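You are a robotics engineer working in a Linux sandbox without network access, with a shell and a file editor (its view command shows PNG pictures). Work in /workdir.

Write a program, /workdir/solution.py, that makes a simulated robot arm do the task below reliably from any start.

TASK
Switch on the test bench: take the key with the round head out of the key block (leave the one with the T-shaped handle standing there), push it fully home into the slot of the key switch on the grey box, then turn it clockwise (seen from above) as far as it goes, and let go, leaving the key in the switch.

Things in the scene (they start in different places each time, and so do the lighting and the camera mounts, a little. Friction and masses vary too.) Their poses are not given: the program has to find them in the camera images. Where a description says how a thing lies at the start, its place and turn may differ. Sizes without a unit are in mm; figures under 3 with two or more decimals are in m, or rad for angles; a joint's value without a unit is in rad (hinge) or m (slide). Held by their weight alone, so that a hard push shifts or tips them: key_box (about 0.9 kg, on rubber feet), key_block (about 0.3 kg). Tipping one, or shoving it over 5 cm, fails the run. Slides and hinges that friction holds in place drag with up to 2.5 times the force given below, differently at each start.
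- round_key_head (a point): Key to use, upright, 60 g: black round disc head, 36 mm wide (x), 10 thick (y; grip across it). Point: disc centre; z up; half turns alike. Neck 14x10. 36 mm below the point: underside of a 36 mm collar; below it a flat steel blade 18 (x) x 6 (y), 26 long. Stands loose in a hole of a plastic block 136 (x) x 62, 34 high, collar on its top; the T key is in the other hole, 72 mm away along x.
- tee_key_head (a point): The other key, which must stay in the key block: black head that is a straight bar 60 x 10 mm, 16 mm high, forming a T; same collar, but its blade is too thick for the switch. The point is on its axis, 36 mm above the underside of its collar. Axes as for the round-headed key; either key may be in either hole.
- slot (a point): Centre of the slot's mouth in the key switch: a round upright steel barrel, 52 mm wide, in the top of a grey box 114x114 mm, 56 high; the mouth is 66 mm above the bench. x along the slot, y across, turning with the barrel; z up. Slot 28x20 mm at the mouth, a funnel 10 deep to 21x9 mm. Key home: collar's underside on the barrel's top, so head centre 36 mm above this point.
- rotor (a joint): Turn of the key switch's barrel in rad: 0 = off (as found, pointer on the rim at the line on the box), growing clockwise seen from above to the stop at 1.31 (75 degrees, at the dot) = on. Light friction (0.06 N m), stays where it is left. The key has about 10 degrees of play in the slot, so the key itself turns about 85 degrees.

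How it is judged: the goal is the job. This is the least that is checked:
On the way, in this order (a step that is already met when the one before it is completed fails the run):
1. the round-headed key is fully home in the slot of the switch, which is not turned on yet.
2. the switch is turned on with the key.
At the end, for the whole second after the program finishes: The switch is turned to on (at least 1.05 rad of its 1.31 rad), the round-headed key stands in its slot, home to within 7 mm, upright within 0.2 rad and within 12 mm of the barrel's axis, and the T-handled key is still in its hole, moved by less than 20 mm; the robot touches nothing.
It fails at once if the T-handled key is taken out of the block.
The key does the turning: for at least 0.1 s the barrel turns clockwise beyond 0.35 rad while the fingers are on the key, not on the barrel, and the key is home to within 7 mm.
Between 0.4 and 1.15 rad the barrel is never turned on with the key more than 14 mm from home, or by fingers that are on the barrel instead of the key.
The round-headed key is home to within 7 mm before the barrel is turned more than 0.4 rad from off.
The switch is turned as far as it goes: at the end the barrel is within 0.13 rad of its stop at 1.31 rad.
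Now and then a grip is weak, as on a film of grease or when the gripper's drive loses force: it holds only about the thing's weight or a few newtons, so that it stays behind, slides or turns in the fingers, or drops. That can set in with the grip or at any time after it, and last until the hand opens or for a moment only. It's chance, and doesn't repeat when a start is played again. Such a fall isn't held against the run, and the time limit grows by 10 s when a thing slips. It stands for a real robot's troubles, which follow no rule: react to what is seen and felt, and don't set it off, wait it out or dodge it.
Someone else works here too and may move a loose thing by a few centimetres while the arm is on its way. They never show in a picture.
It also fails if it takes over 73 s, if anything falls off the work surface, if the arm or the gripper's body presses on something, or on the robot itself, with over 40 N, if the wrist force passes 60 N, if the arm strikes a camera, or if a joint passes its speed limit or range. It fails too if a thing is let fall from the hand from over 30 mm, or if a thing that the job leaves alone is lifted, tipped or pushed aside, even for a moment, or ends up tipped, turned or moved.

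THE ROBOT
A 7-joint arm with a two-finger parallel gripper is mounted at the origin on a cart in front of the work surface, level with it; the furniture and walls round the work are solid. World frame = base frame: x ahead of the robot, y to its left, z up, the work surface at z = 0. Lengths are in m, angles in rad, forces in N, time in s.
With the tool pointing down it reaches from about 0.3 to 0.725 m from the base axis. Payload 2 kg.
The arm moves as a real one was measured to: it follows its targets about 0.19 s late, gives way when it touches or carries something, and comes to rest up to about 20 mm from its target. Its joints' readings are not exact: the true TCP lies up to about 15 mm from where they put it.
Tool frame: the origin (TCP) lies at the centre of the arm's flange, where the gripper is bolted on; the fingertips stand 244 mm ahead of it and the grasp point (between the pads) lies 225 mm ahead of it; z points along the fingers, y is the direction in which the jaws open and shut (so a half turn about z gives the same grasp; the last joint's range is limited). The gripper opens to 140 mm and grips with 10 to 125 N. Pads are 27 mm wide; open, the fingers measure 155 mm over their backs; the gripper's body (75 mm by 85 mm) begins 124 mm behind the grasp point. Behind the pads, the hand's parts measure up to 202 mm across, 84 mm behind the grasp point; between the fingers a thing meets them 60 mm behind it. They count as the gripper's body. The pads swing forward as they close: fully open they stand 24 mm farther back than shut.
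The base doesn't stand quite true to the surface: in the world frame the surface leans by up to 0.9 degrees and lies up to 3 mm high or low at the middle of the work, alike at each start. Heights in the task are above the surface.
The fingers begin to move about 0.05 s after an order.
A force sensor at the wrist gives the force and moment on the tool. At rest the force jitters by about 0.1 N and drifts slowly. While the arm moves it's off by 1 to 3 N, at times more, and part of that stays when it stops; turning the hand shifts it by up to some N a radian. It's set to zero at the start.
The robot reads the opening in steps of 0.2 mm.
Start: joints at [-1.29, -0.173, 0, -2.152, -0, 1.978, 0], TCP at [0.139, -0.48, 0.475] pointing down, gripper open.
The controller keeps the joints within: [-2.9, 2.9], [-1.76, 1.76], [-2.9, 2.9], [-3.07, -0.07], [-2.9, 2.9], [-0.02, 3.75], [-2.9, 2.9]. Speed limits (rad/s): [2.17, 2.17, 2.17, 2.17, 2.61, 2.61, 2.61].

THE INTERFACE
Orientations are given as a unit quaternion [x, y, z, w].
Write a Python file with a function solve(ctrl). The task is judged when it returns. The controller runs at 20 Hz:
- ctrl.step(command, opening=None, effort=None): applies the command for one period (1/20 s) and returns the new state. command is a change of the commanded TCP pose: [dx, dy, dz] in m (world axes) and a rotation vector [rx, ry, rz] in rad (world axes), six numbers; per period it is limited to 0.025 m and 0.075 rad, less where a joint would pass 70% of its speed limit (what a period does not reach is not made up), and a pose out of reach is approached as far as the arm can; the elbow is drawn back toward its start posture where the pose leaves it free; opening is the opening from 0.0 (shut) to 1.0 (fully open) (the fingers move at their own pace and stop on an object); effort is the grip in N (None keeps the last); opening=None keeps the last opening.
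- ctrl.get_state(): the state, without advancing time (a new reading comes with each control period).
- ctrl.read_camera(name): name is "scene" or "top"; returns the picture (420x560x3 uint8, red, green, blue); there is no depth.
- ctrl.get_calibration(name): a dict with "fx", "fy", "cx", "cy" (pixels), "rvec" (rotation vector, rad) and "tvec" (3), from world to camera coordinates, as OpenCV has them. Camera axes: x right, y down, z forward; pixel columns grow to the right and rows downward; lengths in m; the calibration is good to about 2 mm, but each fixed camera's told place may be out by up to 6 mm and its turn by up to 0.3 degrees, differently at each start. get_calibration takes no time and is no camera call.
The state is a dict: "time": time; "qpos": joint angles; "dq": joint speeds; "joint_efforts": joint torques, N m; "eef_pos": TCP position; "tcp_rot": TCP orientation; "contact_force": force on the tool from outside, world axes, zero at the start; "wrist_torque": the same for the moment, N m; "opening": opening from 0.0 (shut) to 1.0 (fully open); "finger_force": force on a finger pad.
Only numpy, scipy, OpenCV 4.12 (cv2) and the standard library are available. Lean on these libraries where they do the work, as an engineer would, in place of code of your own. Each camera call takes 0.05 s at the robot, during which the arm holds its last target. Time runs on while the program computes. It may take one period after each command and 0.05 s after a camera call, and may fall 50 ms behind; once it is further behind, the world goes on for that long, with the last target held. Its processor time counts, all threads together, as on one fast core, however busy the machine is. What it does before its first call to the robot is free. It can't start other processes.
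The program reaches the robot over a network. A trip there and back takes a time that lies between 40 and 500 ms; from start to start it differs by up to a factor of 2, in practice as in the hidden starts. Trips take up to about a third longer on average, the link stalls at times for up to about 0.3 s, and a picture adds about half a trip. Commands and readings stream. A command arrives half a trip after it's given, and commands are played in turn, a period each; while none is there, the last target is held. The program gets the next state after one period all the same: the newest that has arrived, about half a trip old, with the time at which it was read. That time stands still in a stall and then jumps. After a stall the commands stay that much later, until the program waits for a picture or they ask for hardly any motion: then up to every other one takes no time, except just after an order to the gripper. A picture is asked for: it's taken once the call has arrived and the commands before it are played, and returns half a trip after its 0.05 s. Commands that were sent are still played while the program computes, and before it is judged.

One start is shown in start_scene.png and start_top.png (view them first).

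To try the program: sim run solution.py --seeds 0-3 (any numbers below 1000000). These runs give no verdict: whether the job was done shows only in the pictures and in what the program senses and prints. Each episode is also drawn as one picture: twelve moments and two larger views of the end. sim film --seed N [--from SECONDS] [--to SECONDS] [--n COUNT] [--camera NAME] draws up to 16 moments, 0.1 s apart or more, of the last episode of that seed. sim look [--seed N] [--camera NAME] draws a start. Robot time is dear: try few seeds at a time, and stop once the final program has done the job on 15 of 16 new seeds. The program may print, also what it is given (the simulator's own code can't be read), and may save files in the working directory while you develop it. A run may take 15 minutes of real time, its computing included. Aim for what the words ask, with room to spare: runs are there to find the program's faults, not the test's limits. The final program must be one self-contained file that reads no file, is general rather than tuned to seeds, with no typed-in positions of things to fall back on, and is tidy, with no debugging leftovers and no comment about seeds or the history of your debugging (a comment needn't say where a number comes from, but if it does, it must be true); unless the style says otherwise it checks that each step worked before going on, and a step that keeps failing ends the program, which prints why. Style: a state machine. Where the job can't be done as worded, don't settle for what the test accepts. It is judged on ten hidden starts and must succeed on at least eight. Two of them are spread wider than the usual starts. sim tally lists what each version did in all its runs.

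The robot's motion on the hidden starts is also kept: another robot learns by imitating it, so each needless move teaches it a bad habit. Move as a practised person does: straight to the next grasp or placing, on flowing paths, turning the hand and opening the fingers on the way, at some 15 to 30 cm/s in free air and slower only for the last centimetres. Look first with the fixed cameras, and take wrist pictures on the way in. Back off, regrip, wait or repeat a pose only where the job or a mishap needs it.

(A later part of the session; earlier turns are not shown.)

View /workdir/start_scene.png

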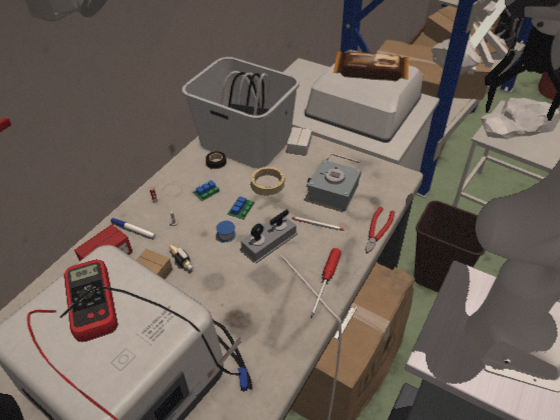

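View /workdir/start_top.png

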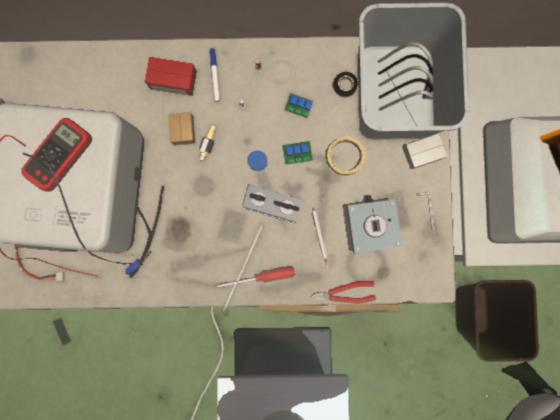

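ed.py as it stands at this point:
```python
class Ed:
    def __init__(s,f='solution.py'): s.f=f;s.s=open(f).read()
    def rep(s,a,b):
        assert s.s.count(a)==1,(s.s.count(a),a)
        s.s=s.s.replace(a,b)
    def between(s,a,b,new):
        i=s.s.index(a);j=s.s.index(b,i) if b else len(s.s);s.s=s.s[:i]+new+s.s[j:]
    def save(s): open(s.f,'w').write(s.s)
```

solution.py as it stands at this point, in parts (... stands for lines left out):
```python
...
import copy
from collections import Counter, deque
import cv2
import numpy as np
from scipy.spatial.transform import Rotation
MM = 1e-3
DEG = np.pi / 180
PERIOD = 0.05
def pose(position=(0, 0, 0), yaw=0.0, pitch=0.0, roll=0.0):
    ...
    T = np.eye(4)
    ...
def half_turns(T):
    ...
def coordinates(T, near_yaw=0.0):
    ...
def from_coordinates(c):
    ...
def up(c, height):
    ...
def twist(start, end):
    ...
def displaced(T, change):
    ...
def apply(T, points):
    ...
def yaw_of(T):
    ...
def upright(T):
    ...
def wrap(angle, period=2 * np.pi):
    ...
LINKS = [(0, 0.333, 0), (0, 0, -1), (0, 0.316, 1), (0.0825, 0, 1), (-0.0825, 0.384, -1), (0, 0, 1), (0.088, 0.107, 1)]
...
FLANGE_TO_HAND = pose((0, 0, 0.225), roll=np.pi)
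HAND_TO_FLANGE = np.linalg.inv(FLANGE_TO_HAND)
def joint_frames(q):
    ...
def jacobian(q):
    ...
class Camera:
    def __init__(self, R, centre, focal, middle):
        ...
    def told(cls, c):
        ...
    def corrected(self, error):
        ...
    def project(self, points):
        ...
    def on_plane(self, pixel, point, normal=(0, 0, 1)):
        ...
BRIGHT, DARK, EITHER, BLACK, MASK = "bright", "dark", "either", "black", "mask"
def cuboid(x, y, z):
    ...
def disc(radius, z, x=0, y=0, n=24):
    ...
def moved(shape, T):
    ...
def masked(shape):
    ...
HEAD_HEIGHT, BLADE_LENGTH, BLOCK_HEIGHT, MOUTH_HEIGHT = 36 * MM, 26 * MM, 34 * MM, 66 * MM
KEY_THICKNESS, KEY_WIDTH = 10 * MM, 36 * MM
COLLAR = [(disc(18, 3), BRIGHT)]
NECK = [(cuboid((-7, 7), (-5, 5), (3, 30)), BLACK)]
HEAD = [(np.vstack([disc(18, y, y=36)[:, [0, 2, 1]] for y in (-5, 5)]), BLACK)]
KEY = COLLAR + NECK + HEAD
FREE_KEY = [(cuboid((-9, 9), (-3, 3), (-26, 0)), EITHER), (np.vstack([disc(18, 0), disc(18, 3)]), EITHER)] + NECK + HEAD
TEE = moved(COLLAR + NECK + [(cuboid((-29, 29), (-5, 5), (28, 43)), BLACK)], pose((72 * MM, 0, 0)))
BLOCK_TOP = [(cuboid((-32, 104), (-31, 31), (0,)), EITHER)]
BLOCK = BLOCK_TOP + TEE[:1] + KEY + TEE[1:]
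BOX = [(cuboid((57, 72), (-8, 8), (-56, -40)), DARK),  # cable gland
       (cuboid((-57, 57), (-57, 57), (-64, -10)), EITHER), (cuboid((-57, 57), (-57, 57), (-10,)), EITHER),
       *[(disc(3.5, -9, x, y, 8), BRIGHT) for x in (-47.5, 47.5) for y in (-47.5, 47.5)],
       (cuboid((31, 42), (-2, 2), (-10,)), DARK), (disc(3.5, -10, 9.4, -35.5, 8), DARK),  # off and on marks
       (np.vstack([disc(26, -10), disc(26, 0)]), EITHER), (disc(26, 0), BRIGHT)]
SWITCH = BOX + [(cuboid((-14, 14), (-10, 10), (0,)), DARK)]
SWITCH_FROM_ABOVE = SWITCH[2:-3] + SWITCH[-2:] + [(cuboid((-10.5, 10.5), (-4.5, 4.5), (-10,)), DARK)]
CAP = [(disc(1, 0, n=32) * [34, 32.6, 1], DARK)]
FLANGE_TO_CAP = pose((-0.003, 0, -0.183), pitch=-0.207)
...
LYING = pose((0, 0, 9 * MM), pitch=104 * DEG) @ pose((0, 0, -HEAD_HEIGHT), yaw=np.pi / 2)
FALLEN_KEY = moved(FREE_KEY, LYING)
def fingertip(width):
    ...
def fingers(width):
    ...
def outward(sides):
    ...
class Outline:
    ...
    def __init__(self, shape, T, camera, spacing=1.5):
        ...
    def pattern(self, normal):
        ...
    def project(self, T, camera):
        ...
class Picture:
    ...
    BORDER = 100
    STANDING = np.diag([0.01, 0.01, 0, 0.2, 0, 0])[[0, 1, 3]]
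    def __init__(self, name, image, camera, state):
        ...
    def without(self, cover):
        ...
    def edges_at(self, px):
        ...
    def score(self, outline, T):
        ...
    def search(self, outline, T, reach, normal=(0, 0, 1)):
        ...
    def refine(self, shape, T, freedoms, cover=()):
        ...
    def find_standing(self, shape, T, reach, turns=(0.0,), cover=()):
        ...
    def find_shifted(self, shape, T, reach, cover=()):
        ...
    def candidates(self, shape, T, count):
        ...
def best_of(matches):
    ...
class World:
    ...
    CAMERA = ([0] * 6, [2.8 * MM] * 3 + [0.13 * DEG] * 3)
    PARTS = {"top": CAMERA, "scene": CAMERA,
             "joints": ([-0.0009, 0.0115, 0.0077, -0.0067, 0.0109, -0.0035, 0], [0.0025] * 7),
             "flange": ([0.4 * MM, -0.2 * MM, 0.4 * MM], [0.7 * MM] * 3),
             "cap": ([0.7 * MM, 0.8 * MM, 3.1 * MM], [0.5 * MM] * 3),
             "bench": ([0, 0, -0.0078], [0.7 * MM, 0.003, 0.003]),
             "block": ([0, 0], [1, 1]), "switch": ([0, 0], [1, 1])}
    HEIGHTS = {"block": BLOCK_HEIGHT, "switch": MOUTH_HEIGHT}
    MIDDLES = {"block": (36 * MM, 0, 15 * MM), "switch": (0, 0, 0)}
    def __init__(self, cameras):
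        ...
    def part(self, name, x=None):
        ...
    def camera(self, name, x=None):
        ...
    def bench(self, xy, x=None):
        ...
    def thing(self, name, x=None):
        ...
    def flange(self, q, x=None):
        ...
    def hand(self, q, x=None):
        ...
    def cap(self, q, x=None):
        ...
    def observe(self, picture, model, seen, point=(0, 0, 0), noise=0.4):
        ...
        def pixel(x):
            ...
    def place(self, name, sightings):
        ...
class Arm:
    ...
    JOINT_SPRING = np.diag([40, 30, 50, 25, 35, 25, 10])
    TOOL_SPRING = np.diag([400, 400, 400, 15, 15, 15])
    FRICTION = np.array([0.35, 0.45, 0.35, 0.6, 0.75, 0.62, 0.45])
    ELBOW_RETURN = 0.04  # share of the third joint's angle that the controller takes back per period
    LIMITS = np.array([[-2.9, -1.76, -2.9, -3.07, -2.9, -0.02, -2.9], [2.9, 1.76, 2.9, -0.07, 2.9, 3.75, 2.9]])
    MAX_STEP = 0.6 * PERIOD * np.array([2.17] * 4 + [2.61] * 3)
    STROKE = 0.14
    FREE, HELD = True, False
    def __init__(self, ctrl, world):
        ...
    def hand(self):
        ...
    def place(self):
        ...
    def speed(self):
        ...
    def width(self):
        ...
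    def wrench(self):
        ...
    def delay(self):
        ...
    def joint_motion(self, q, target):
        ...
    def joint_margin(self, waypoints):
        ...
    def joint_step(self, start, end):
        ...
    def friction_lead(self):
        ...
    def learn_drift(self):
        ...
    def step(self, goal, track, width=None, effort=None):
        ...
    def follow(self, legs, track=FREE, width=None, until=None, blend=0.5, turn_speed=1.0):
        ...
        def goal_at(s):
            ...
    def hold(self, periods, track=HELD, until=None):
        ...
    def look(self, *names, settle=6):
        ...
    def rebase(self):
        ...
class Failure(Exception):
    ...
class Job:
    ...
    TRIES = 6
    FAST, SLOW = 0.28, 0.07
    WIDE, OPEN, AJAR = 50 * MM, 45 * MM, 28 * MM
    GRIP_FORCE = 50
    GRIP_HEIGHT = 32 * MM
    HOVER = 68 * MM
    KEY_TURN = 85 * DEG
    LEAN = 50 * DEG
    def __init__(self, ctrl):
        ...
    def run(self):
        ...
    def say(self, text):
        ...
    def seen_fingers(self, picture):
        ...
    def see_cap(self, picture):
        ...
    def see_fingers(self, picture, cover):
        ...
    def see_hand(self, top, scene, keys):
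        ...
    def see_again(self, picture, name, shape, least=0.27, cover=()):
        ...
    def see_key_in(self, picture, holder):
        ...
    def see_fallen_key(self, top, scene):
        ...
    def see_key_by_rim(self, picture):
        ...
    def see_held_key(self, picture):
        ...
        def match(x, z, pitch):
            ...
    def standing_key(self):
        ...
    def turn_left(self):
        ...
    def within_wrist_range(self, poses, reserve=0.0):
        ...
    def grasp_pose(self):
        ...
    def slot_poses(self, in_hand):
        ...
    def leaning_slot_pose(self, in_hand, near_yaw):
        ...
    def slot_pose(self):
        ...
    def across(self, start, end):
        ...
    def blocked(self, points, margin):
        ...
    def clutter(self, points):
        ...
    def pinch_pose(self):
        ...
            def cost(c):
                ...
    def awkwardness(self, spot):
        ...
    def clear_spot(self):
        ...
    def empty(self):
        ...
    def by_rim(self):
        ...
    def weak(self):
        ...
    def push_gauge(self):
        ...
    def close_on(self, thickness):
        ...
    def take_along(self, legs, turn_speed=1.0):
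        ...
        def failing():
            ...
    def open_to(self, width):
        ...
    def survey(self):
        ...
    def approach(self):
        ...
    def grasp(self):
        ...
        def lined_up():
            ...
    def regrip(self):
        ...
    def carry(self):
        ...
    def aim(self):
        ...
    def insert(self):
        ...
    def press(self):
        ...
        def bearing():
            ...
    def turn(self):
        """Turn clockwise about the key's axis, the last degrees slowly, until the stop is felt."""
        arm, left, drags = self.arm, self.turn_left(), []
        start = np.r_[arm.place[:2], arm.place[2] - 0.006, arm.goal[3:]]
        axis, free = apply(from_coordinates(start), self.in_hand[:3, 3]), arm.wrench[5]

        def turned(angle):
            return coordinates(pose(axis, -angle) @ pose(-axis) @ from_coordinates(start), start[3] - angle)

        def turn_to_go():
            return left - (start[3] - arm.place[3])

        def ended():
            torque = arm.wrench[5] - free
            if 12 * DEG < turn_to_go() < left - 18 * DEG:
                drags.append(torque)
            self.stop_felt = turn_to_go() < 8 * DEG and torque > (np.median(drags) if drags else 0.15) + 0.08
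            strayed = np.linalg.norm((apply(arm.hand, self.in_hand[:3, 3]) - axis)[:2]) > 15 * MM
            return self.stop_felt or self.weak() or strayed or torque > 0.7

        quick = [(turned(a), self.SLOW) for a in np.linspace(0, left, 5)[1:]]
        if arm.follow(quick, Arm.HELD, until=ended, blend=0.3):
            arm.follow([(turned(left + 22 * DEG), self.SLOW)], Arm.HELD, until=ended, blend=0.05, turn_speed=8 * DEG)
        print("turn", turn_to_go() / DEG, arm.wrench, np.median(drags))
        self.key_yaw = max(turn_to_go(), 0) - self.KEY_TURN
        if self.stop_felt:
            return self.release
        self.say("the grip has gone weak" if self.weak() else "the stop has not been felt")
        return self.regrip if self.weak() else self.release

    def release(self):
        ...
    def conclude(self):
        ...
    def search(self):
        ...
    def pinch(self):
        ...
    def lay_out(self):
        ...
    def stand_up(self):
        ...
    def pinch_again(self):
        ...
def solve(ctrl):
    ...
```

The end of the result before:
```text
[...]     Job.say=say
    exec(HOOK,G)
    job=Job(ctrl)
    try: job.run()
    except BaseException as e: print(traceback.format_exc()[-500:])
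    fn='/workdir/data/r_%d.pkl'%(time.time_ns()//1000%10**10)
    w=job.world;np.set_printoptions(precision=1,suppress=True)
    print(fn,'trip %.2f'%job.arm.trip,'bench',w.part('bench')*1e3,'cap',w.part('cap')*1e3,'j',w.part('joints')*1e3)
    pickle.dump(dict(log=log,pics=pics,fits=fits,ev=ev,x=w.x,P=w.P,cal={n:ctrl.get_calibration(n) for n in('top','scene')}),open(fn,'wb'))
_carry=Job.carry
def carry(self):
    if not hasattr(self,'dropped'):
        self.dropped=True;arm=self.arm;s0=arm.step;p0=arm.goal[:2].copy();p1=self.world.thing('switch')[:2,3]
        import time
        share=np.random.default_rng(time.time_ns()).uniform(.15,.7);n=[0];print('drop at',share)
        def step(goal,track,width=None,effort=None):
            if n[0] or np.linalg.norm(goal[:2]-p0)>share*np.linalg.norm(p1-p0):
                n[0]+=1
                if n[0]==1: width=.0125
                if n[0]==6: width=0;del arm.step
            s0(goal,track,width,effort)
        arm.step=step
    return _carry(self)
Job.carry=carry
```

```bash
cd /workdir && sed -n 795,852p solution.py; echo ......; sed -n 1094,1160p solution.py
```

```text

    def clutter(self, points):
        """How many of these points lie on an edge in the first picture of the bench."""
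        pixels = self.first_top.camera.project(points)[None].astype(np.float32)
        return (np.hypot(*cv2.remap(self.first_top.gradient, pixels, None, cv2.INTER_NEAREST)[0].T) > 7).sum()

    def pinch_pose(self):
        """The hand pinching the fallen key's rim, with the pads down on the ground."""
        if self.lean:
            def cost(c):
                slot = self.leaning_slot_pose(np.linalg.inv(from_coordinates(c)) @ self.spot @ LYING, c[3])
                return abs(c[3] - self.arm.goal[3]) - 100 * min(self.arm.joint_margin([c, slot]), 0.12)

            hand = self.spot @ pose(pitch=self.lean) @ pose((-13.5 * MM, 0, -fingertip(KEY_WIDTH)))
            return min(self.within_wrist_range(half_turns(hand)), key=cost)
        # From above, the round head can be taken askew, and the collar is as wide as the head.
        pads = np.mgrid[-14:15:4, 24:34:3, 0:1].reshape(3, -1).T * MM
        pads, options = np.vstack([pads, -pads]), []
        for along, turn in [(0, turn) for turn in (0, 15, -15, 30, -30)] + [(-33 * MM, 0)]:
            hand = self.spot @ pose((along, 0, -fingertip(KEY_WIDTH)), turn * DEG)
            if self.spot[2, 3] > 0.02 or not self.blocked(apply(hand, pads), 2 * MM):
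                options.append((self.clutter(apply(hand, pads)) + abs(turn) / 5 + 10 * (along != 0), hand))
        if not options:
            raise Failure("the key lies too close to the box or the block for the fingers")
        hand = min(options, key=lambda option: option[0])[1]
        return min(self.within_wrist_range(half_turns(hand)), key=lambda c: abs(c[3] - self.arm.goal[3]))

    def awkwardness(self, spot):
        """How badly a spot suits picking the key up with a leaning hand; below 1 it suits well."""
        x, y, z = spot[:3, 3]
        if not (0.39 < x < 0.61 and -0.11 < y < 0.23 and z < 0.02 and abs(wrap(yaw_of(spot) + np.pi / 2)) < 35 * DEG):
            return np.inf
        footprint = np.mgrid[-0.07:0.06:0.004, -0.04:0.041:0.004, 0:1].reshape(3, -1).T
        under_hand = apply(spot, np.mgrid[-0.07:0.14:0.02, -0.06:0.061:0.02, 0:1].reshape(3, -1).T)
        return self.clutter(apply(spot, footprint)) / 10 + 10 * self.blocked(under_hand, 18 * MM)

    def clear_spot(self):
        """A good spot near the fallen key to lay it out on."""
        spots = [pose((x, y, self.world.bench((x, y))), yaw * DEG)
                 for x in np.arange(0.4, 0.61, 0.02) for y in np.arange(-0.1, 0.23, 0.02) for yaw in (-115, -90, -65)]
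        return min(spots, key=lambda s: self.awkwardness(s) + np.linalg.norm(s[:2, 3] - self.spot[:2, 3]))

    # ------------------------------------------------------------ feeling

    def empty(self):
        return self.arm.width < 4 * MM

    def by_rim(self):
        return self.arm.width > KEY_WIDTH - 6 * MM

    def weak(self):
        return self.arm.state["finger_force"] < 0.4 * self.GRIP_FORCE

    def push_gauge(self):
        """A function that gives the upward force on the hand, counted from now."""
        free = self.arm.wrench[2]
        return lambda: self.arm.wrench[2] - free

......
        return self.pinch

    def pinch(self):
        """Take the fallen key by the rim of its head: leaning over it if there is room, else from above."""
        arm, hover = self.arm, up(self.pinch_pose(), 0.04)
        if np.linalg.norm((hover - arm.goal)[:2]) > 0.05:
            arm.follow(self.across(arm.goal, up(hover, 0.08)) + [(hover, 0.12)], width=self.WIDE)
        else:
            arm.follow([(np.r_[arm.goal[:2], hover[2], arm.goal[3:]], 0.12), (hover, 0.12)], width=self.WIDE, turn_speed=0.7)
        top, scene = arm.look("top", "scene")
        self.see_hand(top, scene, moved(FALLEN_KEY, self.spot))
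        if self.lean:
            score, spot = top.find_standing(FALLEN_KEY, self.spot, 8, (-0.2, 0, 0.2), self.seen_fingers(top))
            if score < 0.4:
                self.say("the key is not to be seen under the hand")
                return self.search
            self.spot = spot
        pinch, push = self.pinch_pose(), self.push_gauge()
        arm.follow([(up(pinch, 0.02), self.SLOW), (up(pinch, 0.007), 0.03)], until=lambda: push() > 4, blend=0.3)
        arm.hold(20, Arm.FREE, lambda: push() > 4 or np.linalg.norm((arm.place - up(pinch, 0.007))[:3]) < 2 * MM)
        arm.follow([(up(pinch, -0.012), 0.015)], Arm.HELD, until=lambda: push() > 2, blend=0.05)
        arm.follow([(arm.place, self.SLOW)], Arm.HELD, blend=0.05)
        print("pinch", np.round((arm.place - pinch) * 1e3, 1), push())
        if arm.place[2] - pinch[2] > 10 * MM or not self.close_on(KEY_WIDTH):
            self.say("the fingers have not got down round the key's rim")
            return self.search
        self.in_hand = np.linalg.inv(arm.hand) @ self.spot @ LYING
        return self.stand_up if self.lean else self.lay_out

    def lay_out(self):
        """Lay the key down where, and the way round that, the hand can lean over it."""
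        arm, start, spot = self.arm, self.arm.goal, self.clear_spot()
        down = coordinates(spot @ LYING @ np.linalg.inv(self.in_hand), np.arctan2(spot[1, 3], spot[0, 3]))
        rise = up(start, 0.13 - start[2])
        legs = [(up(start, 0.02), self.SLOW), (rise, 0.2)] + self.across(rise, up(down, 0.13 - down[2]))
        if not self.take_along(legs + [(up(down, 0.025), 0.2), (up(down, 0.012), self.SLOW)]):
            return self.search if self.empty() else self.pinch_again
        arm.hold(4, Arm.FREE)
        push = self.push_gauge()
        arm.follow([(up(down, -0.012), 0.025)], Arm.HELD, until=lambda: push() > 2, blend=0.05)
        self.open_to(self.WIDE)
        self.spot, self.lean = spot, self.LEAN
        return self.pinch

    def stand_up(self):
        """Lift the key, and swing it upright on the way to the slot."""
        start, hover = self.arm.goal, up(self.slot_pose(), BLADE_LENGTH + 0.03)
        rise = up(start, hover[2] - start[2])
        legs = [(up(start, 0.02), self.SLOW), (rise, 0.2), (up(hover, 0.03), self.FAST), (hover, 0.1)]
        if self.take_along(legs, turn_speed=0.8):
            return self.aim
        return self.search if self.empty() else self.pinch_again

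    def pinch_again(self):
        self.open_to(self.WIDE)
        return self.pinch


def solve(ctrl):
    try:
        Job(ctrl).run()
    except Failure as reason:
        print(f"Giving up: {reason}.")
```

```bash
cd /workdir && cp solution.py sol_before_final.py && cat > e99.py <<'EOF'
from ed import Ed
e=Ed()
e.rep("arm, left, drags = self.arm, self.turn_left(), []","arm, left, drags = self.arm, self.turn_left(), deque(maxlen=6)")
e.rep('''            if 12 * DEG < turn_to_go() < left - 18 * DEG:
                drags.append(torque)
            self.stop_felt = turn_to_go() < 8 * DEG and torque > (np.median(drags) if drags else 0.15) + 0.08
''','''            if turn_to_go() > 2 * DEG:
                drags.append(torque)
            drag = np.clip(np.median(drags), 0.08, 0.2) if len(drags) == drags.maxlen else 0.15
            self.stop_felt = turn_to_go() <= 2 * DEG and torque > drag + 0.08
''')
e.save()
EOF
python e99.py; ls -t data | head -30; cat rep.py
```

```text
r_1688020340.pkl
r_1671999533.pkl
r_1668264254.pkl
r_1564279650.pkl
r_1508891846.pkl
r_1499788675.pkl
r_1492951932.pkl
o_9946009993.pkl
o_9945732628.pkl
o_9945172844.pkl
o_9944719028.pkl
o_9718782234.pkl
o_9679820173.pkl
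o_9675997740.pkl
o_9674937122.pkl
o_9663818274.pkl
o_937727029.pkl
o_935887722.pkl
o_9331325312.pkl
o_9320915823.pkl
o_9314842504.pkl
o_9305518737.pkl
o_9132974961.pkl
o_898202579.pkl
o_896570923.pkl
o_893835318.pkl
o_893684450.pkl
o_483042150.pkl
rec
r_937727029.pkl
import sys,pickle,numpy as np,cv2
from solution import *
from plot import plot
def crop(im,cam,shape,T,cover=(),half=40,k=4,label=''):
    px=Outline(shape+moved(masked(cover),np.linalg.inv(T)),T,cam,1.5).project(T,cam)[0]
    c=np.rint(px.mean(0) if len(px) else cam.project(T[:3,3])).astype(int).clip(-50,[600,460])
    P=np.pad(im,((100,100),(100,100),(0,0)))[c[1]+100-half:c[1]+100+half,c[0]+100-half:c[0]+100+half]
    P=cv2.resize((255*(P/255)**.75).astype(np.uint8),None,fx=k,fy=k,interpolation=cv2.INTER_CUBIC)
    for p in (px-c+half+.5)*k-.5: cv2.circle(P,tuple(np.rint(p).astype(int)),1,(255,0,0),-1)
    cv2.putText(P,label,(3,16),0,.55,(255,255,0),2)
    return P
def sheet(ims,n,fn='pics/a.png'):
    ims=ims+[ims[0]*0]*(-len(ims)%n)
    cv2.imwrite(fn,np.vstack([np.hstack(ims[i:i+n]) for i in range(0,len(ims),n)])[:,:,::-1])
if __name__=='__main__':
    d=pickle.load(open(sys.argv[1],'rb'));L=d['log'];g=lambda k:np.array([l[k] for l in L])
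    a=int(sys.argv[2]) if len(sys.argv)>2 else 0
    sheet([crop(d['pics'][f['pic']]['image'],Camera(**f['cam']),f['shape'],f['T'],f['cover'],label='%d %.2f'%(f['pic'],f['score'])) for f in d['fits'] if f['pic']>=a][:36],6)
    t=np.arange(len(L))*.05;G,P=g('goal'),g('place');lag=8;Gd=np.vstack([G[:1]]*lag+[G[:-lag]])
    print([(i*.05,e) for i,e in d['ev']])
    plot([('pos',t,P[:,:3]),('err',t,np.clip((P-Gd)[:,:3]*1e3,-10,10)),('rot',t,np.clip((P-Gd)[:,3:]/DEG,-4,4)),('drift',t,g('drift')[:,:3]*1e3),('F',t,g('contact_force')),('Tz',t,g('wrist_torque')[:,2]),('open,ff',t,np.c_[np.minimum(g('opening')*140,60),g('finger_force')])],'pics/p.png',H=230)
```

```bash
cd /workdir && python - <<'EOF'
import pickle,numpy as np,cv2
from solution import *
for f in ['r_1688020340','r_1671999533','r_1668264254','r_1564279650']:
    d=pickle.load(open('data/%s.pkl'%f,'rb'));print(f,[e for i,e in d['ev']][-14:],len(d['pics']))
d=pickle.load(open('data/r_1688020340.pkl','rb'))
rows=[]
for name in('top','scene'):
    r=[]
    for p in [p for p in d['pics'] if p['name']==name][-6:-1]:
        cam=Camera(**p['cam']);h=joint_frames(p['state']['qpos'])[-1]@FLANGE_TO_HAND
        c=np.rint(cam.project(h[:3,3]-[0,0,.03])).astype(int)
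        P=np.pad(p['image'],((100,100),(100,100),(0,0)))[c[1]+55:c[1]+145,c[0]+55:c[0]+145]
        r.append(cv2.resize((255*(P/255)**.7).astype(np.uint8),None,fx=4,fy=4,interpolation=cv2.INTER_CUBIC))
    rows.append(np.hstack(r))
cv2.imwrite('pics/a.png',np.vstack(rows)[:,:,::-1])
EOF
```

View /workdir/pics/a.png

```text
r_1688020340 ['press', 'the key has not gone home', 'aim', 'insert', 'press', 'the key has not gone home', 'aim', 'insert', 'press', 'the key has not gone home', 'aim', 'insert', 'press', 'the key has not gone home'] 22
r_1671999533 ['pinch', 'lay_out', 'pinch', 'stand_up', 'aim', 'insert', 'press', 'approach', 'grasp', 'press', 'turn', 'release', 'conclude', 'done: the switch is on'] 15
r_1668264254 ['pinch', 'lay_out', 'pinch', 'stand_up', 'aim', 'insert', 'press', 'approach', 'grasp', 'press', 'turn', 'release', 'conclude', 'done: the switch is on'] 15
r_1564279650 ['survey', 'approach', 'the switch has moved by 19 mm', 'grasp', 'carry', 'the key has slipped out', 'search', 'pinch'] 6
```

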